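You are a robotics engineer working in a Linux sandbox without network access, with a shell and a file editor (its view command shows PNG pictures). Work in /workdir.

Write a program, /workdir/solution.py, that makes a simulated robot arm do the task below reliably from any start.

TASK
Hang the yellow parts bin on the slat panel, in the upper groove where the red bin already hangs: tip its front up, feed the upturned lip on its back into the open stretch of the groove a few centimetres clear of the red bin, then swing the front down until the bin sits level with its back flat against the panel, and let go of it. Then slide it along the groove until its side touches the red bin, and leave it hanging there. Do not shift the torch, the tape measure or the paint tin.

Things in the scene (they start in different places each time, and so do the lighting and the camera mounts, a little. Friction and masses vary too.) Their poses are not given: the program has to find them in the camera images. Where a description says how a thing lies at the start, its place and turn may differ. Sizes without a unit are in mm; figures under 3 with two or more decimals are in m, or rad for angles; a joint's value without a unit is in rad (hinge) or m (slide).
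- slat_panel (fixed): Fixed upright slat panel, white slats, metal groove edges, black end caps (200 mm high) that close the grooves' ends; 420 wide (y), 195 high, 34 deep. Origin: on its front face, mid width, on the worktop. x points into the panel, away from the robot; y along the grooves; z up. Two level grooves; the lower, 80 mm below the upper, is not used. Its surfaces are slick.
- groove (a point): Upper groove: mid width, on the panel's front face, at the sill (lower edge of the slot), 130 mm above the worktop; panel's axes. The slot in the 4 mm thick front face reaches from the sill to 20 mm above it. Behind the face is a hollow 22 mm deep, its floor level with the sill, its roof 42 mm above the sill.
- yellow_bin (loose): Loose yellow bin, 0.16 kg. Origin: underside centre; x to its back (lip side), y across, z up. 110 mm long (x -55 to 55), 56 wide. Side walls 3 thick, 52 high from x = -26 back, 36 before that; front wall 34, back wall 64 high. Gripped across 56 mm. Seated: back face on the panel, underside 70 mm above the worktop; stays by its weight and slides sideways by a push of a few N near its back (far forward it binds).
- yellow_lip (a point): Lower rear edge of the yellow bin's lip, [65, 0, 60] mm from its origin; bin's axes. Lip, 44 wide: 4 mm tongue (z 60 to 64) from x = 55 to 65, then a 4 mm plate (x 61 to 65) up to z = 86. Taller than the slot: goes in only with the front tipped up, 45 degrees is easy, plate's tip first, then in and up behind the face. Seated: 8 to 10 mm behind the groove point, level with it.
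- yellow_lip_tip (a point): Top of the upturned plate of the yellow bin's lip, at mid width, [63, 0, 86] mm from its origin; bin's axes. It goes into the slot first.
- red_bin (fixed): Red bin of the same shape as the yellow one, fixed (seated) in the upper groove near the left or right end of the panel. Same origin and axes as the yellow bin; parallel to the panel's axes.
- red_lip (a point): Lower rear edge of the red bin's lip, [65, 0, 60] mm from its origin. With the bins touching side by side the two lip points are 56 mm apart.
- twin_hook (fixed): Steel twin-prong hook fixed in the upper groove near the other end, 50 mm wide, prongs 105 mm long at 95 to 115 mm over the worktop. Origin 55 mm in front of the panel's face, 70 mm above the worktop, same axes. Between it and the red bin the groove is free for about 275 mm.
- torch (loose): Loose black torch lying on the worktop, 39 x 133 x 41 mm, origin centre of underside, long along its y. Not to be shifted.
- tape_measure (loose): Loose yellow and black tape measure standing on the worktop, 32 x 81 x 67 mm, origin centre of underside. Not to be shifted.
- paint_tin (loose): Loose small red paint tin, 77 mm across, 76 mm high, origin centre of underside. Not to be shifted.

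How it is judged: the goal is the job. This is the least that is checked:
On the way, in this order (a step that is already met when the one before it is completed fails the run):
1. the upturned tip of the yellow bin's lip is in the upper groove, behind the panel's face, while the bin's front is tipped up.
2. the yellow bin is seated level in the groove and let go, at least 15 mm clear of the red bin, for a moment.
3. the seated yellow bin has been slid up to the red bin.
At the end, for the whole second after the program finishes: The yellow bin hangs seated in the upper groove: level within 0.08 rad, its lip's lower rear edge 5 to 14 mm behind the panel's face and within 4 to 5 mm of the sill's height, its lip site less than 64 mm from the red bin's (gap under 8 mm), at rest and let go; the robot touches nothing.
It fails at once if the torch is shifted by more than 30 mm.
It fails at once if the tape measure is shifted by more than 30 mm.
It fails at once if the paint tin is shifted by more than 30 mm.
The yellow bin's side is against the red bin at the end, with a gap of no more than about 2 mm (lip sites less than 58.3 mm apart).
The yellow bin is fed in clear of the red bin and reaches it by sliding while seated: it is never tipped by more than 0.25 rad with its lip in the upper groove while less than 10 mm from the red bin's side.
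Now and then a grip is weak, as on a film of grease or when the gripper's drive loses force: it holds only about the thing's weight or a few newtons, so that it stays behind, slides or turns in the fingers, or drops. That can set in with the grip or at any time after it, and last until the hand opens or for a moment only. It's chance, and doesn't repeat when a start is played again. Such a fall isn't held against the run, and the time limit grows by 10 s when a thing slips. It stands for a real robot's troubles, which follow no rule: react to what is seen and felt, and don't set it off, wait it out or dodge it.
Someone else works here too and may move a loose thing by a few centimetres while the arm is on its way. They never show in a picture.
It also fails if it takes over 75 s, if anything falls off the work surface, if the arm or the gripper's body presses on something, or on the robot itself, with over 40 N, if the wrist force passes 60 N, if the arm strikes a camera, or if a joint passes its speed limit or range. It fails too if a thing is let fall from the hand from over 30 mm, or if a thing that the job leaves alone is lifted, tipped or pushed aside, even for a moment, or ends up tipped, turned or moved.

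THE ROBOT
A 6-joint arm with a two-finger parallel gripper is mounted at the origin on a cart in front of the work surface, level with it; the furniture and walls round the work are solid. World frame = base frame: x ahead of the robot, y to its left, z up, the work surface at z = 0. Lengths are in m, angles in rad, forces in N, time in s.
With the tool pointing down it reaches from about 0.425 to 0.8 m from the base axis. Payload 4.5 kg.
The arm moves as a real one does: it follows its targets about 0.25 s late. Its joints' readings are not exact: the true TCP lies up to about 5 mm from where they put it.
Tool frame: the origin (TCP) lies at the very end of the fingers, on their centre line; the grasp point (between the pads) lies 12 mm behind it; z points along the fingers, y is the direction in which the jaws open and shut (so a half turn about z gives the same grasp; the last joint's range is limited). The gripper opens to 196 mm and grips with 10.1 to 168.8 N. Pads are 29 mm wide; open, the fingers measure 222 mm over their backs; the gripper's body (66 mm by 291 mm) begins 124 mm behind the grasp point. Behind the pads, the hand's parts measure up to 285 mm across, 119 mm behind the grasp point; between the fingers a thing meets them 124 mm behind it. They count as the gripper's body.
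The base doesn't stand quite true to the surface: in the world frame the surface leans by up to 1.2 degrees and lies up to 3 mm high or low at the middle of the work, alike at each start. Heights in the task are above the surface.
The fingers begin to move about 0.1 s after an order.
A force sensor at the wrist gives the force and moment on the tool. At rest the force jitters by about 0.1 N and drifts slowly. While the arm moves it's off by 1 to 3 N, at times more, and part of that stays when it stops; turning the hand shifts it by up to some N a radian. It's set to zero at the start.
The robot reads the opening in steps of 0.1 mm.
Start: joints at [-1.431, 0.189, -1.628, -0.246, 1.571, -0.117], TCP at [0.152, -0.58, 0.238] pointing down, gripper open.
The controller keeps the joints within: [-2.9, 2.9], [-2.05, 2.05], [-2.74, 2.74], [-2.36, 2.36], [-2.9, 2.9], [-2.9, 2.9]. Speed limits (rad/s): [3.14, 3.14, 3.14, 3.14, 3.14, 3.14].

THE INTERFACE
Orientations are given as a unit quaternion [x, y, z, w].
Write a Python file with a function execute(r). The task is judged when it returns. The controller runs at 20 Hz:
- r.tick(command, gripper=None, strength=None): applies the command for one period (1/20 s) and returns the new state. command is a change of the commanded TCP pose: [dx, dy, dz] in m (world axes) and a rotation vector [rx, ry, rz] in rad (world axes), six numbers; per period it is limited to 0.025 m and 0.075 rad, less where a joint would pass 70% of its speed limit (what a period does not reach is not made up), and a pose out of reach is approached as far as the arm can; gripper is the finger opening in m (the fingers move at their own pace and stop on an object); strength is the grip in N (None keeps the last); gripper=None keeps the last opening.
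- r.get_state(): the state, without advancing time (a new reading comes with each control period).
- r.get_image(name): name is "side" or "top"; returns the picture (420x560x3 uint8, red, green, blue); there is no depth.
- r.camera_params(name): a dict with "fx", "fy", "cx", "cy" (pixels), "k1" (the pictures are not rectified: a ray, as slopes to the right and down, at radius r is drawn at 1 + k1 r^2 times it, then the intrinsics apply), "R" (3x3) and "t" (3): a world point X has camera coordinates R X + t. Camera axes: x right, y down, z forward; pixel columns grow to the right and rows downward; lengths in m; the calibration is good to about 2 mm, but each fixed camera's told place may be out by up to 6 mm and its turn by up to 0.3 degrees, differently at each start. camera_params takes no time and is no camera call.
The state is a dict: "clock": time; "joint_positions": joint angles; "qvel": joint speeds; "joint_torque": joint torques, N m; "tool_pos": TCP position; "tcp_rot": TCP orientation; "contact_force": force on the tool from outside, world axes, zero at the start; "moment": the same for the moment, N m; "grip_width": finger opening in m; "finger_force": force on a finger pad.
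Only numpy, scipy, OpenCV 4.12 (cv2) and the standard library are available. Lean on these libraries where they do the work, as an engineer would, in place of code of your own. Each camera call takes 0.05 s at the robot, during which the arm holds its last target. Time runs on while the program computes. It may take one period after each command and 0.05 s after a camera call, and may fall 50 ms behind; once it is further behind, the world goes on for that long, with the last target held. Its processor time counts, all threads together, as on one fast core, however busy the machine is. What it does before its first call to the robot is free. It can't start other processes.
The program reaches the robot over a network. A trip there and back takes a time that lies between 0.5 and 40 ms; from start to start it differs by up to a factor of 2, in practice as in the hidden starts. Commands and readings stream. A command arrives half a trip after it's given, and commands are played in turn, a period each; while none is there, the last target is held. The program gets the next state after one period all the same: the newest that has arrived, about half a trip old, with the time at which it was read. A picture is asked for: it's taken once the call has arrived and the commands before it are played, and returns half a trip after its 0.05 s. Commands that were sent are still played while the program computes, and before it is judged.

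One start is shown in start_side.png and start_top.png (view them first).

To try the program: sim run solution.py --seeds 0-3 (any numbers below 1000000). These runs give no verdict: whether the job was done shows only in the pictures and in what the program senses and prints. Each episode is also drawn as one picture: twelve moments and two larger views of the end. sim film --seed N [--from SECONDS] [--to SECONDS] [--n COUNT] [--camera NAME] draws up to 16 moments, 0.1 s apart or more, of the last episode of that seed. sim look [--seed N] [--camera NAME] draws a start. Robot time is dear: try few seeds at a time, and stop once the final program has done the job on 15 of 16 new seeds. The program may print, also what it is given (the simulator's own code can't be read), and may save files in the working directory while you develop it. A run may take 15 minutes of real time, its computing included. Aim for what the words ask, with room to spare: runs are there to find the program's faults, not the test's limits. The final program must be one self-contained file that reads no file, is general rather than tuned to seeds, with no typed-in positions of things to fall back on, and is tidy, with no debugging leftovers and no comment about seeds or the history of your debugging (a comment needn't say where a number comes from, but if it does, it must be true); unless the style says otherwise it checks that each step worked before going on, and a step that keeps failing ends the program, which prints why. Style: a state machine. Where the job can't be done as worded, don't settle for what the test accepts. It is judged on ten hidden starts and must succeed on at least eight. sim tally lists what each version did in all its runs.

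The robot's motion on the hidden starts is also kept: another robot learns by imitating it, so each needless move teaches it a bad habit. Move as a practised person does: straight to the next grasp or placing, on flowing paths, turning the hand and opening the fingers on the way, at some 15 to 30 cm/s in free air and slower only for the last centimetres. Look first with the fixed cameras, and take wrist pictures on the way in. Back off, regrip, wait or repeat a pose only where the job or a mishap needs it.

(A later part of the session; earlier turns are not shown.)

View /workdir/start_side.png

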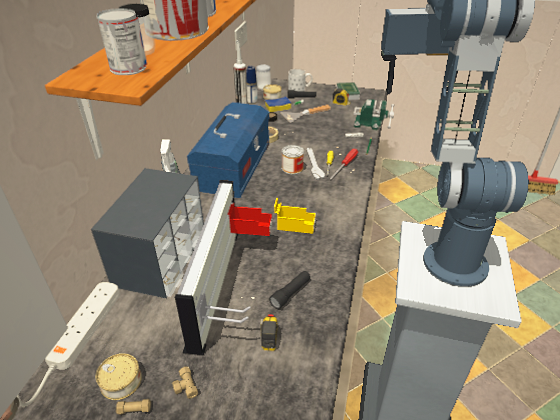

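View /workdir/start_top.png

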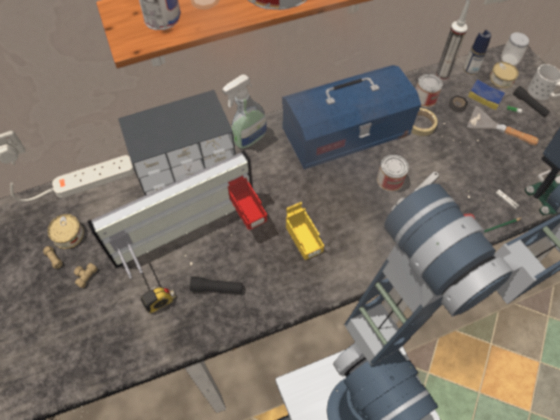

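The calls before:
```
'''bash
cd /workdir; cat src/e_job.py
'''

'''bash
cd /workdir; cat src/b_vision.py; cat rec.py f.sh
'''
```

```text

# ---------------------------------------------------------------- the job

class Failed(Exception):
    """The job cannot go on."""


class Job:
    """The state machine. Each state does one step, checks it and returns the next state."""

    MOST_VISITS = 6
    LAST_START = 70     # no step is begun later than this

    def __init__(self, robot):
        self.robot = robot
        self.arm = Arm(robot)
        self.cameras = [Camera(robot.camera_params(name)) for name in CAMERAS]
        self.scene = None
        self.loose = None               # the yellow bin's pose on the worktop
        self.rest = "upright"           # how it lies there
        self.home = None                # where it stood at first, a place known to be free
        self.hung = None                # its pose in the groove
        self.grasp = None
        self.in_hand = None             # its pose in the tool frame
        self.tip = None                 # how far it is tipped for feeding
        self.way_out = []               # the poses that take its lip out of the groove again
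        self.seen_from_told = np.eye(4)     # from the arm's idea of the TCP to the cameras'
        self.trouble = "no reason"

    def run(self):
        state, visits = self.look, Counter()
        try:
            while state is not None:
                visits[state.__name__] += 1
                if visits[state.__name__] > self.MOST_VISITS:
                    raise Failed(f"'{state.__name__}' keeps failing, last because {self.trouble}")
                if self.arm.state["clock"] > self.LAST_START:
                    raise Failed(f"out of time, last trouble: {self.trouble}")
                state = state()
        except Failed as reason:
            print(f"Stopped: {reason}.")

    def because(self, trouble, state):
        self.trouble = trouble
        print(f"{self.arm.state['clock']:.1f} s: {trouble}; next: {state.__name__}")
        return state

    def pictures(self, count=2):
        images = [self.robot.get_image(name) for name in CAMERAS[:count]]
        self.arm.refresh()
        occluders = apply(self.seen_from_told, self.arm.solids())
        if self.scene is not None:
            occluders = np.vstack([occluders, self.scene.red_solids])
        return [Picture(camera, image, occluders) for camera, image in zip(self.cameras, images)]

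    def dropped(self):
        return self.arm.width < self.grasp.width - 8 * MM

    def hand_for(self, lip):
        """The TCP pose to command for a pose of the held bin's lip."""
        return inv(self.seen_from_told) @ lip @ pose(-LIP) @ inv(self.in_hand)

    def feel_along(self, path):
        """Follow the path, giving way to contact. Returns the poses played before a jam or drop."""
        arm, axes = self.arm, self.scene.panel[:3, :3]
        give, played, held_up = np.zeros(3), [], 0
        while len(played) < len(path):
            target = pose(axes @ give) @ path[len(played)]
            arm.step(target)
            force = arm.force @ axes
            give += 0.14 * (force - np.clip(force, -2.5, 2.5)) / STIFFNESS * (1, 0, 1)
            if arm.pressed(14):
                arm.strength = LIGHT
            if self.dropped() or arm.pressed(22) or np.linalg.norm(give) > 10 * MM or held_up > 60:
                break
            if arm.pressed(7):
                held_up += 1
            else:
                played.append(target)
        return played

    def has_moved(self, picture):
        """Whether the picture shows the loose bin shifted or turned."""
        outline = YELLOW.edges(picture, self.loose, 2)
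        return outline.sought > 40 and (
            len(outline.points) < 0.6 * outline.sought
            or distance(YELLOW.slid_onto(picture, self.loose), self.loose) > 8 * MM)

    def find_hung_bin(self, pictures, gaps):
        """The bin's pose if it is seen seated at about one of these gaps from the red one."""
        guess = max(map(self.scene.seat, gaps), key=lambda T: YELLOW_HUNG.match(pictures, T))
        hung = YELLOW_HUNG.fit(pictures, guess, np.r_[0.001, 0.02, 0.001, 0.004, 0.008, 0.004])
        return hung if YELLOW_HUNG.match(pictures, hung) > GOOD_MATCH else None

    # States, in the order of an untroubled run.

    def look(self):
        """Find the panel and both bins."""
        pictures = self.pictures()
        found = survey(pictures)
        if found is None:
            return self.because("the panel and the bins were not made out", self.look)
        panel, red_y, self.loose = found
        self.scene = Scene(panel, red_y, find_tin(pictures[1], panel, self.loose[:3, 3]))
        self.home = self.loose
        return self.reach

    def reach(self):
        """Come down over the bin, looking on the way whether it is still there."""
        arm = self.arm
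        self.grasp = ((self.rest == "upright" and self.scene.grasp(self.loose))
                      or self.scene.rearrangement(self.loose, self.home))
        if self.grasp is None:
            raise Failed(f"the bin lies {self.rest} where no grasp has both room and reach")
        path = trajectory(self.scene.approach(arm.target, self.grasp), landing=0.035)
        looks = [d for d in (0.17, 0.1) if d < distance(arm.tcp, self.grasp.tcp) - 0.02]
        arm.zero_force()
        for target in path:
            if arm.width > BIN_WIDTH or arm.tcp[2, 3] > 0.09:
                arm.opening = self.grasp.opening
            arm.step(target)
            if looks and distance(arm.tcp, self.grasp.tcp) < looks[0]:
                looks.pop(0)
                arm.zero_force()
                side, = self.pictures(1)
                if self.has_moved(side):
                    found = find_loose_bin([side], self.scene.panel, [self.rest])
                    if found is None:
                        return self.because("the bin is no longer where it was", self.find)
                    self.loose = found[1]
                    return self.because("the bin has been moved", self.reach)
            if arm.pressed(20 if looks else 8):
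                arm.follow([raised(arm.tcp, 0.03)] * 4)
                return self.because("the hand met something on the way down", self.find)
        arm.arrive(4 * MM)
        return self.grip

    def grip(self):
        arm = self.arm
        arm.opening, arm.strength = 0, FIRM
        arm.wait(lambda: arm.state["finger_force"] > 0.6 * FIRM or self.dropped(), 0.8)
        arm.wait(lambda: arm.width < self.grasp.width + 1 * MM, 0.3)
        if abs(arm.width - self.grasp.width) > 3 * MM:
            return self.because("the fingers did not close across the bin", self.let_go)
        self.in_hand, self.tip = self.grasp.in_hand, self.grasp.tip
        self.seen_from_told = np.eye(4)
        return self.draw_out

    def draw_out(self):
        """Draw the bin out, low, from under or beside whatever would catch it when lifted."""
        arm, grasp = self.arm, self.grasp
        if distance(grasp.free, grasp.tcp) > 5 * MM:
            arm.zero_force()
            if not arm.move(raised(grasp.tcp, 2 * MM), grasp.free, speed=0.12, ramp=0.3,
                            stop=lambda: self.dropped() or arm.pressed(12)):
                arm.halt()
                return self.because("the bin did not come free", self.let_go)
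            arm.arrive(8 * MM)
        return self.carry if grasp.route is None else self.rearrange

    def carry(self):
        """Bring the bin in front of the groove, tipping its front up on the way."""
        arm = self.arm
        arm.zero_force()
        route = self.scene.carry(arm.target, self.hand_for(self.scene.lip_poses(self.tip)[0]),
                                 self.in_hand)
        if arm.follow(trajectory(route), lambda: self.dropped() or arm.pressed(15)):
            return self.aim
        if self.dropped():
            return self.because("the bin slipped out of the fingers", self.find)
        arm.halt()
        return self.because("the bin met something on the way", self.put_back)

    def aim(self):
        """Measure the held bin next to the groove."""
        arm = self.arm
        arm.strength = FIRM
        arm.settle()
        if self.dropped():
            return self.because("the bin slipped out of the fingers", self.find)
        found = find_held_bin(self.pictures(), arm.tcp, self.in_hand)
        if found is None:
            return self.because("the bin is not seen where it should be held", self.put_back)
        self.seen_from_told, self.in_hand = found
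        self.tip = self.scene.feed_tip(self.in_hand, 3 * MM)
        if self.tip is None:
            return self.because("the bin has shifted too far in the fingers", self.put_back)
        return self.hook_in

    def hook_in(self):
        """Feed the lip into the groove and swing the front down."""
        arm = self.arm
        arm.resync()
        arm.zero_force()
        arm.strength = YIELDING
        lips = self.scene.lip_poses(self.tip)
        lips[0] = self.seen_from_told @ arm.target @ self.in_hand @ pose(LIP)
        lips.insert(1, self.scene.shifted(lips[1], x=-8 * MM))
        path = [self.hand_for(lip) for lip in trajectory(lips, speed=0.028, turn_rate=0.42)]
        path += path[-1:] * 4
        played = self.feel_along(path)
        self.way_out = played[::-1]
        if self.dropped():
            return self.because("the bin slipped out of the fingers", self.find)
        if len(played) < len(path):
            arm.halt()
            return self.because("the lip jammed", self.seat)
        return self.seat

    def seat(self):
        """See that the bin is level at the groove, and lower it until the sill carries it."""
        arm = self.arm
        self.hung = self.find_hung_bin(self.pictures(), [FEED_GAP])
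        if self.hung is None:
            return self.because("the bin is not level at the groove", self.back_out)
        start, unloaded = arm.target, arm.force[2]
        if arm.follow((raised(start, -depth) for depth in np.arange(0.5, 10, 0.45) * MM),
                      lambda: arm.force[2] > unloaded + 2.5):
            return self.because("no sill is felt under the lip", self.back_out)
        arm.step(arm.tcp)
        return self.release

    def release(self):
        arm = self.arm
        arm.opening = BIN_WIDTH + 18 * MM
        if not arm.wait(lambda: arm.width > BIN_WIDTH + 12 * MM, 0.8):
            return self.because("the fingers do not open", self.release)
        return self.slide

    def slide(self):
        """Close the fingers above the bin, dip them in near its back and push its side wall."""
        arm, scene = self.arm, self.scene
        gap = scene.gap(self.hung)
        pusher = inv(self.seen_from_told) @ scene.seat(gap) @ hand_on_bin(27 * MM, 44 * MM, 12 * DEG)
        over = scene.shifted(pusher, z=36 * MM)

        def close_once_clear():
            if scene.local(arm.tcp)[2, 3] > scene.local(over)[2, 3] - 11 * MM:
                arm.opening = 2 * MM
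            return False

        arm.move(scene.shifted(over, x=-15 * MM), over, speed=0.15, stop=close_once_clear)
        arm.wait(lambda: close_once_clear() or arm.width < 45 * MM, 1.5)
        arm.zero_force()

        slack = BIN_WIDTH / 2 - BIN_WALL - FINGER_THICKNESS - 1 * MM
        travel = slack + gap

        def pushed(length):
            return scene.shifted(pusher, y=scene.to_red * length)

        def resistance():
            return -scene.to_red * arm.force @ scene.panel[:3, 1]

        arm.move(pusher, pushed(slack), pushed(travel - 3 * MM), speed=0.08, landing=0.008,
                 ramp=0.3, stop=lambda: arm.pressed(9))
        if not arm.pressed(9):
            arm.zero_force()
            creep = (pushed(travel + extra) for extra in np.arange(-3, 7, 0.35) * MM)
            arm.follow(creep, lambda: resistance() > 3)
        return self.withdraw

    def withdraw(self):
        """Lift the fingers out and see whether the bin hangs against the red one."""
        arm, scene = self.arm, self.scene
        eased = scene.shifted(arm.tcp, y=-scene.to_red * 7 * MM)
        arm.step(arm.tcp)
        arm.move(eased, raised(eased, 0.04), scene.shifted(eased, x=-0.03, z=0.09), speed=0.2)
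        arm.settle()
        self.hung = self.find_hung_bin(self.pictures(), np.arange(0, FEED_GAP, 0.008))
        if self.hung is None:
            return self.because("the bin is not seen beside the red one", self.find)
        if scene.gap(self.hung) > 2.5 * MM:
            return self.because("the bin stopped short of the red one", self.slide)
        print(f"Done: the bin hangs in the groove, seen {scene.gap(self.hung) / MM:.1f} mm "
              "from the red one.")
        return None

    # States that deal with mishaps.

    def back_out(self):
        """Take the lip out of the groove the way it went in."""
        self.arm.strength = LIGHT
        played = self.feel_along(self.way_out)
        if self.dropped():
            return self.because("the bin slipped out of the fingers", self.find)
        if len(played) < len(self.way_out):
            self.arm.halt()
            self.way_out = self.way_out[len(played):]
            return self.because("the lip jammed on the way out", self.seat)
        return self.aim

    def put_back(self):
        """Bring the bin back over the place where it was lifted."""
        route = self.scene.carry(raised(self.grasp.free, SET_DOWN), self.arm.target,
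                                 self.grasp.in_hand)
        return self.bring_down(route[::-1])

    def rearrange(self):
        """Move a badly lying bin to where it can be picked up properly."""
        return self.bring_down(self.grasp.route)

    def bring_down(self, route):
        """Follow a route and lower the bin; held lightly, it finds its own rest on the worktop."""
        arm = self.arm
        arm.zero_force()
        if not arm.follow(trajectory(route, landing=0.04), lambda: self.dropped() or arm.pressed(20)):
            if self.dropped():
                return self.because("the bin slipped out of the fingers", self.find)
            arm.halt()
            raise Failed("the bin met something on its way back to the worktop")
        arm.zero_force()
        arm.strength = LIGHT
        if not arm.move(raised(route[-1], -SET_DOWN), speed=0.04, ramp=0.1,
                        stop=lambda: arm.pressed(8)):
            arm.halt()
        arm.arrive(2 * MM)
        return self.let_go

    def let_go(self):
        arm = self.arm
        arm.opening, arm.strength = max(self.grasp.opening, arm.width + 10 * MM), FIRM
        arm.wait(lambda: arm.width > arm.opening - 4 * MM, 0.8)
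        arm.move(raised(arm.target, HOVER))
        return self.find

    def find(self):
        """Find the bin again, moving the arm out of the cameras' way if need be."""
        for margin in (0.06, 0):
            self.arm.settle()
            pictures = self.pictures()
            self.arm.resync()
            self.hung = self.find_hung_bin(pictures, np.arange(0, 0.15, 0.01))
            if self.hung is not None:
                return self.slide
            found = find_loose_bin(pictures, self.scene.panel, RESTS, margin)
            if found is not None:
                self.rest, self.loose = found
                return self.reach
            if margin:
                self.stand_aside()
        raise Failed("the bin is seen neither on the worktop nor in the groove")

    def stand_aside(self):
        route = self.scene.departure(self.arm.target)
        high = ASIDE.copy()
        high[:2, 3] = route[-1][:2, 3]
        self.arm.move(*route[1:], high, ASIDE)


def execute(r):
    Job(r).run()
```

```text

# ---------------------------------------------------------------- vision

class Camera:
    def __init__(self, params):
        self.focal = np.array([params["fx"], params["fy"]])
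        self.centre = np.array([params["cx"], params["cy"]])
        self.k1 = params["k1"]
        self.told = np.eye(4)
        self.told[:3, :3], self.told[:3, 3] = params["R"], params["t"]
        self.from_world = self.told

    def correct(self, step):
        self.from_world = pose(step[:3], step[3:]) @ self.told

    def project(self, points):
        local = apply(self.from_world, points)
        slopes = local[..., :2] / local[..., 2:]
        radial = 1 + self.k1 * (slopes ** 2).sum(-1, keepdims=True)
        return slopes * radial * self.focal + self.centre

    def project_edges(self, points, directions):
        """Pixels of points on edges, and the edges' normals in the picture."""
        pixels = self.project(points)
        along = self.project(points + directions * MM) - pixels
        along /= np.linalg.norm(along, axis=1, keepdims=True)
        return pixels, along[:, ::-1] * (1, -1)

    def hit(self, pixel, height):
        """The point at the given height that is seen at the pixel."""
        slopes = cv2.undistortPoints(np.array([[(pixel - self.centre) / self.focal]]), np.eye(3),
                                     np.array([self.k1, 0, 0, 0]))[0, 0]
        to_world = inv(self.from_world)
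        ray = to_world[:3, :3] @ np.r_[slopes, 1]
        return to_world[:3, 3] + ray * (height - to_world[2, 3]) / ray[2]

    def silhouette(self, solids, origin, size, zoom=1):
        """Mask of convex solids [solid, corner, xyz] in a square window of the picture."""
        mask = np.zeros((size * zoom, size * zoom), np.uint8)
        for outline in (self.project(solids) - origin) * (16 * zoom):
            cv2.fillConvexPoly(mask, cv2.convexHull(outline.astype(np.int32)), 1, shift=4)
        return mask > 0


class Picture:
    """One camera's picture, as maps of how yellow, red, bright and pale each pixel is.

    `occluders` are the solids that may hide the yellow bin in it.
    """

    COLOURED = 45       # least strength of a bin's colour

    def __init__(self, camera, image, occluders):
        self.camera, self.occluders = camera, occluders
        red, green, blue = cv2.split(image.astype(np.float32))
        self.maps = {"yellow": np.minimum(red, green) - blue - np.maximum(0.7 * red - green, 0),
                     "red": red - np.maximum(green, blue) - np.maximum(green - blue, 0),
                     "bright": (red + green + blue) / 3,
                     "pale": np.minimum(np.minimum(red, green), blue)}
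        self.masks = {"yellow": (self.maps["yellow"] > self.COLOURED) & (blue < 0.55 * green),
                      "red": (self.maps["red"] > self.COLOURED) & (green < 0.45 * red)}

    def patches(self, colour, height):
        """Where the patches of a colour over the worktop lie at that height, largest first."""
        mask = self.masks[colour].astype(np.uint8)
        _, _, stats, centroids = cv2.connectedComponentsWithStats(mask)
        areas = stats[:, cv2.CC_STAT_AREA]
        places = [self.camera.hit(centroids[i], height)
                  for i in 1 + np.argsort(-areas[1:]) if areas[i] > 150]
        return [p for p in places if 0.28 < p[0] < 0.8 and abs(p[1]) < 0.6]

    def window(self, layer, point, size):
        """A square window about a point: its origin, its part of the layer, its hidden pixels."""
        u, v = np.clip(self.camera.project(point).astype(int) - size // 2,
                       0, np.array(layer.shape[::-1]) - size)
        return (np.array([u, v]), layer[v:v + size, u:u + size],
                self.camera.silhouette(self.occluders, (u, v), size))

    def profiles(self, channel, pixels, normals, offsets):
        at = (pixels[:, None] + normals[:, None] * offsets[:, None]).astype(np.float32)
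        return cv2.remap(self.maps[channel], at[..., 0], at[..., 1], cv2.INTER_LINEAR)

    def find_edges(self, channel, pixels, normals, reach):
        """Where the channel falls off along each normal: (offsets in pixels, found or not)."""
        if not len(pixels):
            return np.zeros(0), np.zeros(0, bool)
        step, flank = 0.5, 4
        offsets = np.arange(-reach - flank * step, reach + flank * step + 0.1, step)
        values = self.profiles(channel, pixels, normals, offsets)
        spans = np.lib.stride_tricks.sliding_window_view(values, 2 * flank + 1, axis=1)
        drop = spans[..., flank - 1] - spans[..., flank + 1]
        if channel != "bright":
            drop = drop * (spans[..., -1] < self.COLOURED)
        best = np.argmax(drop / (1 + (offsets[flank:-flank] / reach) ** 2), axis=1)
        rows = np.arange(len(best))
        span = spans[rows, best]
        high, low = span[:, :flank].max(1), span[:, flank + 1:].min(1)
        level = (high + low) / 2
        last = 2 * flank - 1 - np.argmax((span[:, :-1] >= level[:, None])[:, ::-1], axis=1)
        before, after = span[rows, last], span[rows, last + 1]
        fraction = np.clip((before - level) / np.maximum(before - after, 1e-3), 0, 1)
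        return offsets[best + last] + fraction * step, (drop[rows, best] > 8) & (high - low > 25)


class Edges:
    """Model points matched to the edges within `reach` pixels of them in one picture."""

    def __init__(self, picture, channel, points, pixels, normals, reach):
        offsets, found = picture.find_edges(channel, pixels, normals, reach)
        self.camera, self.sought = picture.camera, len(points)
        self.points, self.normals = points[found], normals[found]
        self.pixels = (pixels + normals * offsets[:, None])[found]

    def errors(self, T):
        return ((self.camera.project(apply(T, self.points)) - self.pixels) * self.normals).sum(1)

    def agreeing(self, T):
        return np.count_nonzero(abs(self.errors(T)) < 0.8)


class Shape:
    """A box model that is seen by its outline, up to the height `top`."""

    ZOOM = 4

    def __init__(self, colour, boxes, top=np.inf):
        self.colour, self.solids = colour, corners(boxes)
        points, directions = edge_samples(boxes, 4 * MM)
        self.points, self.directions = points[points[:, 2] < top], directions[points[:, 2] < top]

    def outline(self, camera, T, occluders):
        """The unhidden outline at pose T: model points, their pixels and outward normals."""
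        pixels, normals = camera.project_edges(apply(T, self.points), self.directions @ T[:3, :3].T)
        origin, size = pixels.min(0) - 4, int(np.ptp(pixels, axis=0).max()) + 9

        def covered(mask, offset):
            u, v = np.rint((pixels + normals * offset - origin) * self.ZOOM).astype(int).T
            return mask[v, u]

        own = camera.silhouette(apply(T, self.solids), origin, size, self.ZOOM)
        hidden = camera.silhouette(occluders, origin, size, self.ZOOM)
        normals[covered(own, 0.5)] *= -1
        keep = covered(own, -0.5) & ~(covered(own, 0.5) | covered(own, 1.5) | covered(own, 2.5)
                                      | covered(hidden, -1.5) | covered(hidden, 1.5))
        return self.points[keep], pixels[keep], normals[keep]

    def edges(self, picture, T, reach):
        outline = self.outline(picture.camera, T, picture.occluders)
        return Edges(picture, self.colour, *outline, reach)

    def match(self, pictures, T):
        """Intersection over union of the unhidden silhouette at T and the colour about it."""
        both = either = 0
        for picture in pictures:
            origin, seen, hidden = picture.window(picture.masks[self.colour],
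                                                  apply(T, BIN_CENTRE), 72)
            own = picture.camera.silhouette(apply(T, self.solids), origin, 72)
            both += np.count_nonzero(seen & own)
            either += np.count_nonzero(seen | (own & ~hidden))
        return both / max(either, 300)

    def quality(self, pictures, T):
        """The mean of `match` and the share of the outline that lies on an edge."""
        outlines = [self.edges(picture, T, 1.5) for picture in pictures]
        agreeing = sum(e.agreeing(T) for e in outlines) / max(sum(e.sought for e in outlines), 60)
        return (self.match(pictures, T) + agreeing) / 2

    def slid_onto(self, picture, T):
        """T shifted level to where its silhouette best covers the colour near by."""
        camera, centre, margin, size = picture.camera, apply(T, BIN_CENTRE), 18, 72
        origin, seen, hidden = picture.window(picture.masks[self.colour], centre, size + 2 * margin)
        own = camera.silhouette(apply(T, self.solids), origin + margin, size)
        evidence = np.where(seen, 1, np.where(hidden, 0, -1)).astype(np.float32)
        best = cv2.minMaxLoc(cv2.matchTemplate(evidence, own.astype(np.float32), cv2.TM_CCORR))[3]
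        return pose(camera.hit(camera.project(centre) + best - margin, centre[2]) - centre) @ T

    def fit(self, pictures, guess, spread):
        """Refine a pose that is known to within `spread` in its own axes, about its centre."""
        def placed(x):
            step = x * spread
            return guess @ pose(BIN_CENTRE + step[:3], step[3:]) @ pose(-BIN_CENTRE)

        def matched(x, reach):
            return [[self.edges(p, placed(x), reach) for p in pictures]]

        return placed(fit_edges(lambda x: [placed(x)], matched, np.zeros(6), (5, 3, 1.5)))


YELLOW = Shape("yellow", np.vstack([BIN_BOXES, LIP_BOXES]))
YELLOW_HUNG = Shape("yellow", BIN_BOXES, top=60 * MM)
RED = Shape("red", BIN_BOXES, top=60 * MM)
FINGER_TIP = Shape("black", boxes_mm((-14.5, 14.5, -6.5, 6.5, -60, 0)))
NOTHING = np.zeros((0, 8, 3))


def fit_edges(placed, matched, x, reaches):
    """Alternately match edges and fit the parameters x, which have a unit normal prior.

    placed(x) gives a list of poses, matched(x, reach) a list of Edges for each of them.
    """
    for reach in reaches:
        groups, outlier = matched(x, reach), reach / 4

        def residuals(x):
            e = np.concatenate([edges.errors(T) for T, group in zip(placed(x), groups)
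                                for edges in group])
            return np.r_[np.sign(e) * outlier * np.sqrt(np.log1p((e / outlier) ** 2)), x]

        x = least_squares(residuals, x, method="lm", ftol=1e-3, xtol=1e-3).x
    return x


class PanelRim:
    """The panel's clear edges: the bright top against the face, the face against the caps."""

    TOP_EDGE = [((0, y, PANEL_HEIGHT), (0, 1, 0), (0, 0, -1)) for y in np.linspace(-0.19, 0.19, 60)]
    CAPS = [((0, end * CAP_INSIDE, z), (0, 0, 1), (0, end, 0))
            for end in (-1, 1) for z in np.linspace(0.02, 0.185, 16)]

    def __init__(self, lines):
        self.points, self.directions, self.dark_sides = np.array(lines, float).transpose(1, 0, 2)

    def outline(self, camera, T):
        pixels, normals = camera.project_edges(apply(T, self.points), self.directions @ T[:3, :3].T)
        dark = camera.project(apply(T, self.points + MM * self.dark_sides)) - pixels
        return pixels, normals * np.sign((dark * normals).sum(1, keepdims=True))

    def contrast(self, picture, T):
        values = picture.profiles("bright", *self.outline(picture.camera, T), np.arange(-4.0, 5))
        return np.percentile(values[:, :-3] - values[:, 3:], 25, axis=0).max()

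    def edges(self, picture, T, reach):
        return Edges(picture, "bright", self.points, *self.outline(picture.camera, T), reach)


# What each camera sees of it: the side camera looks too nearly along the face to see the caps.
RIMS = PanelRim(PanelRim.TOP_EDGE), PanelRim(PanelRim.TOP_EDGE + PanelRim.CAPS)

# The ways in which the bin can lie on the worktop, as turns from upright.
RESTS = {"upright": (0, 0, 0), "on its left side": (-np.pi / 2, 0, 0),
         "on its right side": (np.pi / 2, 0, 0), "on its front": (0, -np.pi / 2, 0),
         "on its back": (0, 1.405, 0), "upside down": (0, -2.734, 0)}
GOOD_MATCH = 0.74


def seat_at(panel, y):
    return panel @ pose(SEAT + (0, y, 0))


def guess_panel(pictures):
    """A rough (panel pose, y of the red bin) from the red bin and the panel's top edge."""
    reds = []
    for picture in pictures:
        patches = picture.patches("red", SEAT[2] + BIN_CENTRE[2])
        if not patches:
            return None
        reds.append(RED.slid_onto(picture, pose(patches[0] - BIN_CENTRE)))

    def panel_at(red, yaw, y):
        return red @ pose(rotvec=(0, 0, yaw)) @ pose(-SEAT - (0, y, 0))

    yaw, y = max(itertools.product(np.arange(-0.45, 0.45, 0.015), (-END_PLACE, END_PLACE)),
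                 key=lambda choice: sum(RIMS[0].contrast(picture, panel_at(red, *choice))
                                        for picture, red in zip(pictures, reds)))
    return panel_at(np.mean(reds, axis=0), yaw, y), y


def survey(pictures):
    """(panel pose, y of the red bin, yellow bin's pose), or None.

    All are fitted together, on one worktop, with a small correction to each camera.
    """
    for picture in pictures:
        picture.camera.correct(np.zeros(6))
    guess = guess_panel(pictures)
    if guess is None:
        return None
    spread = np.r_[0.03, 0.03, 0.003, 0.012, 0.012, 0.05,       # panel
                   0.02,                                        # red bin along the groove
                   0.02, 0.02, 0.2,                             # yellow bin on the worktop
                   ([0.003] * 3 + [0.002] * 3) * 2]             # cameras
    yellow_on_panel = None

    def placed(x):
        step = x * spread
        for picture, correction in zip(pictures, step[10:].reshape(2, 6)):
            picture.camera.correct(correction)
        panel = guess[0] @ pose(step[:3], step[3:6])
        poses = [panel, seat_at(panel, guess[1] + step[6])]
        if yellow_on_panel is not None:
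            poses.append(panel @ yellow_on_panel @ pose((*step[7:9], 0), (0, 0, step[9])))
        return poses

    def matched(x, reach):
        panel, red, *yellow = placed(x)
        return [[rim.edges(p, panel, reach) for rim, p in zip(RIMS, pictures)],
                [Edges(p, "red", *RED.outline(p.camera, red, NOTHING), reach) for p in pictures],
                *([YELLOW.edges(p, T, reach) for p in pictures] for T in yellow)]

    x = fit_edges(placed, matched, np.zeros(len(spread)), (6, 3))
    panel, red = placed(x)
    for picture in pictures:
        picture.occluders = np.vstack([picture.occluders, apply(red, RED.solids)])
    found = find_loose_bin(pictures, panel, ["upright"])
    if found is None:
        return None
    seen = inv(panel) @ found[1]
    yellow_on_panel = pose((*seen[:2, 3], 0), (0, 0, np.arctan2(seen[1, 0], seen[0, 0])))
    x = fit_edges(placed, matched, x, (3, 1.5))
    poses = placed(x)
    for T, group in zip(poses, matched(x, 1.5)):
        if sum(e.agreeing(T) for e in group) < 0.5 * sum(e.sought for e in group):
            return None
    return poses[0], guess[1] + x[6] * spread[6], poses[2]


def find_loose_bin(pictures, panel, rests, margin=0):
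    """(how it lies, pose) of the yellow bin on the worktop, or None.

    The answer must fit better by `margin` than every other way of lying that was tried.
    """
    def guesses_at(picture, place):
        x, y, _ = apply(inv(panel), place)
        for rest, yaw in itertools.product(rests, np.arange(0, 2 * np.pi, np.pi / 10)):
            T = pose(rotvec=(0, 0, yaw)) @ pose(rotvec=RESTS[rest]) @ pose(-BIN_CENTRE)
            T = panel @ pose((x, y, -apply(T, YELLOW.solids)[..., 2].min())) @ T
            T = YELLOW.slid_onto(picture, T)
            yield YELLOW.match(pictures, T), rest, T

    patches = [picture.patches("yellow", BIN_CENTRE[2])[:3] for picture in pictures]
    for places in itertools.zip_longest(*patches):
        guesses = [guess for picture, place in zip(pictures, places) if place is not None
                   for guess in guesses_at(picture, place)]
        guesses.sort(key=lambda guess: -guess[0])
        if guesses[0][0] < 0.5:
            continue
        fits = []
        for _, rest, T in guesses[:len(rests) + len(pictures)]:
            up = abs(panel[:3, 2] @ T[:3, :3]) > 0.7
            T = YELLOW.fit(pictures, T, np.r_[np.where(up, 0.002, 0.03), np.where(up, 0.3, 0.01)])
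            fits.append((YELLOW.quality(pictures, T), rest, T))
        best, rest, T = max(fits, key=lambda fit: fit[0])
        rivals = [q for q, _, other in fits if np.linalg.norm(rotvec_of(inv(T) @ other)) > 0.3]
        if best > max(GOOD_MATCH, max(rivals, default=0) + margin):
            return rest, T
    return None


def find_tin(picture, panel, near):
    """The centre of the paint tin's pale lid if it is seen within 0.2 m of `near`, else None."""
    camera, size = picture.camera, 150
    origin, pale, hidden = picture.window(picture.maps["pale"], near + (0, 0, TIN_HEIGHT), size)
    hidden |= camera.silhouette(apply(panel, corners(PANEL_BOX)), origin, size)
    disc = cv2.getStructuringElement(cv2.MORPH_ELLIPSE, (17, 17))
    inside = cv2.erode(cv2.blur(np.where(hidden, 0, pale), (3, 3)), disc, borderValue=0)
    worktop = np.median(pale[~hidden])
    if inside.max() < 1.55 * worktop:
        return None
    v, u = np.nonzero(inside > (2 * inside.max() + worktop) / 3)
    return camera.hit(origin + (np.median(u), np.median(v)), TIN_HEIGHT)


def find_held_bin(pictures, tcp, in_hand):
    """(shift from the told TCP to the seen one, the bin's pose in the hand), or None.

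    The side camera's view of the near finger on the bin tells the two apart.
    """
    side = pictures[0]
    near = np.sign(apply(inv(side.camera.from_world @ tcp), np.zeros(3))[1])
    spread = np.r_[0.005, 0.005, 0.005, 0.008, 0.008, 0.005, 0.1, 0.005]

    def placed(x):
        step = x * spread
        hand = pose(step[:3]) @ tcp
        slip = pose(BIN_CENTRE + (step[3], 0, step[4]), step[5:]) @ pose(-BIN_CENTRE)
        return hand @ in_hand @ slip, hand @ pose((0, near * (BIN_WIDTH + FINGER_THICKNESS) / 2, 0))

    def matched(x, reach):
        held, finger = placed(x)
        points, pixels, outward = FINGER_TIP.outline(side.camera, finger, NOTHING)
        return [[YELLOW.edges(p, held, reach) for p in pictures],
                [Edges(side, "yellow", points, pixels, -outward, reach)]]

    x = fit_edges(placed, matched, np.zeros(len(spread)), (6, 4, 2, 1.5))
    held, shift = placed(x)[0], pose(x[:3] * spread[:3])
    if YELLOW.quality(pictures, held) < 0.8:
        return None
    return shift, inv(shift @ tcp) @ held



class _Rec:
    def __init__(s,r): s.r=r; s.L=[]; s.I=[]; s.job=None; s.name='init'; s.notes=[]
    def tick(s,c,g=None,st=None):
        g=s.inject(g)
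        o=s.r.tick(c,g,st); d=dict(o); d['name']=s.name; d['cmd']=s.job.arm.target[:3,3]+c[:3]; d['g']=g; d['f']=o['contact_force']-s.job.arm.force_bias; s.L.append(d); return o
    def inject(s,g): return g
    def get_state(s): return s.r.get_state()
    def camera_params(s,n): return s.r.camera_params(n)
    def get_image(s,n):
        im=s.r.get_image(n); s.I.append((s.name,n,im,s.job.arm.state)); return im
def execute(r):
    import pickle, functools, traceback
    np.set_printoptions(precision=1,suppress=True,linewidth=200)
    R=_Rec(r); job=Job(R); R.job=job; out=[]
    pf=job.pictures
    def pics(*a):
        job.lastp=pf(*a); return job.lastp
    job.pictures=pics
    def wrap(n):
        f=getattr(job,n)
        @functools.wraps(f)
        def g():
            R.name=n; k=len(R.L); t=job.arm.state['clock']; nx=f()
            F=max([np.linalg.norm(d['f']) for d in R.L[k:]] or [0]); e=''
            if n=='look' and job.scene: e='panel %s yaw %.2f red %.0f bin %s yaw %.2f'%(job.scene.panel[:3,3]*1e3,rotvec_of(job.scene.panel)[2],job.scene.red_y*1e3,job.scene.local(job.loose)[:3,3]*1e3,rotvec_of(job.scene.local(job.loose))[2])
            if n=='find': e='%s %s %s'%(job.rest,job.scene.local(job.loose)[:3,3]*1e3,rotvec_of(job.scene.local(job.loose)))
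            if n=='grip' and job.grasp.route is None: e='lean %.0f x %.0f open %.0f tip %.0f ff %.0f'%(np.arcsin(job.grasp.in_hand[2,0])/DEG,apply(inv(job.grasp.in_hand),np.array([0,0,-.012]))[0]*1e3,job.grasp.opening*1e3,job.grasp.tip/DEG,job.arm.state['finger_force'])
            if n=='aim':
                d=inv(job.grasp.in_hand)@job.in_hand; e='shift %s slip %s %s'%(job.seen_from_told[:3,3]*1e3,(apply(d,BIN_CENTRE)-BIN_CENTRE)*1e3,rotvec_of(d)/DEG)
            if n in('seat','withdraw') and job.hung is not None: T=job.scene.local(job.hung); e+=' lip %s rot %s gap %.1f'%(apply(T,LIP)*1e3,rotvec_of(T)/DEG,job.scene.gap(job.hung)*1e3)
            if n=='aim' and len(job.lastp)==2: e+=' q %.2f'%YELLOW.quality(job.lastp,job.seen_from_told@job.arm.tcp@job.in_hand)
            if n=='draw_out': e=str((job.scene.local(job.grasp.free)-job.scene.local(job.grasp.tcp))[:3,3]*1e3)
            if n=='carry': e0=' room %.0f'%(1e3*min(job.scene.clearance(pose(d['tool_pos'],Rotation.from_quat(d['tcp_rot']).as_rotvec()),BIN_WIDTH,job.in_hand) for d in R.L[k:][::2])) if 0 else ''
            if n=='slide': e='end %.1f'%(job.scene.to_red*(job.scene.red_y-job.scene.local(job.seen_from_told@job.arm.tcp)[1,3])*1e3-45)
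            if n in('seat','withdraw') and job.hung is not None: e+=' iou %.2f'%YELLOW_HUNG.match(job.lastp,job.hung)
            if n in('carry','hook_in'): e='minff %.0f'%min(d['finger_force'] for d in R.L[k:])
            print('%5.1f %-8s F%4.1f %s'%(t,n,F,e)); R.notes.append((n,job.loose,job.hung,job.in_hand,job.seen_from_told))
            return nx
        setattr(job,n,g)
    for n in 'look reach grip draw_out carry aim hook_in seat release slide withdraw back_out put_back let_go find rearrange'.split():
        if hasattr(job,n): wrap(n)
    try: job.run()
    except Exception: print(traceback.format_exc())
    key=int(r.camera_params('side')['t'][2]*1e6); print('key',key)
    pickle.dump(dict(L=R.L,I=R.I,notes=R.notes,par=[r.camera_params(n) for n in CAMERAS],cw=[c.from_world for c in job.cameras],panel=job.scene.panel,ry=job.scene.red_y),open('/workdir/data/run_%d.pkl'%key,'wb'))
sim run ${2:-dev.py} --seeds $1 | grep -v -e drawn -e printed: | sed 's/peaks (forces.*limit): //' | cut -c1-210
```

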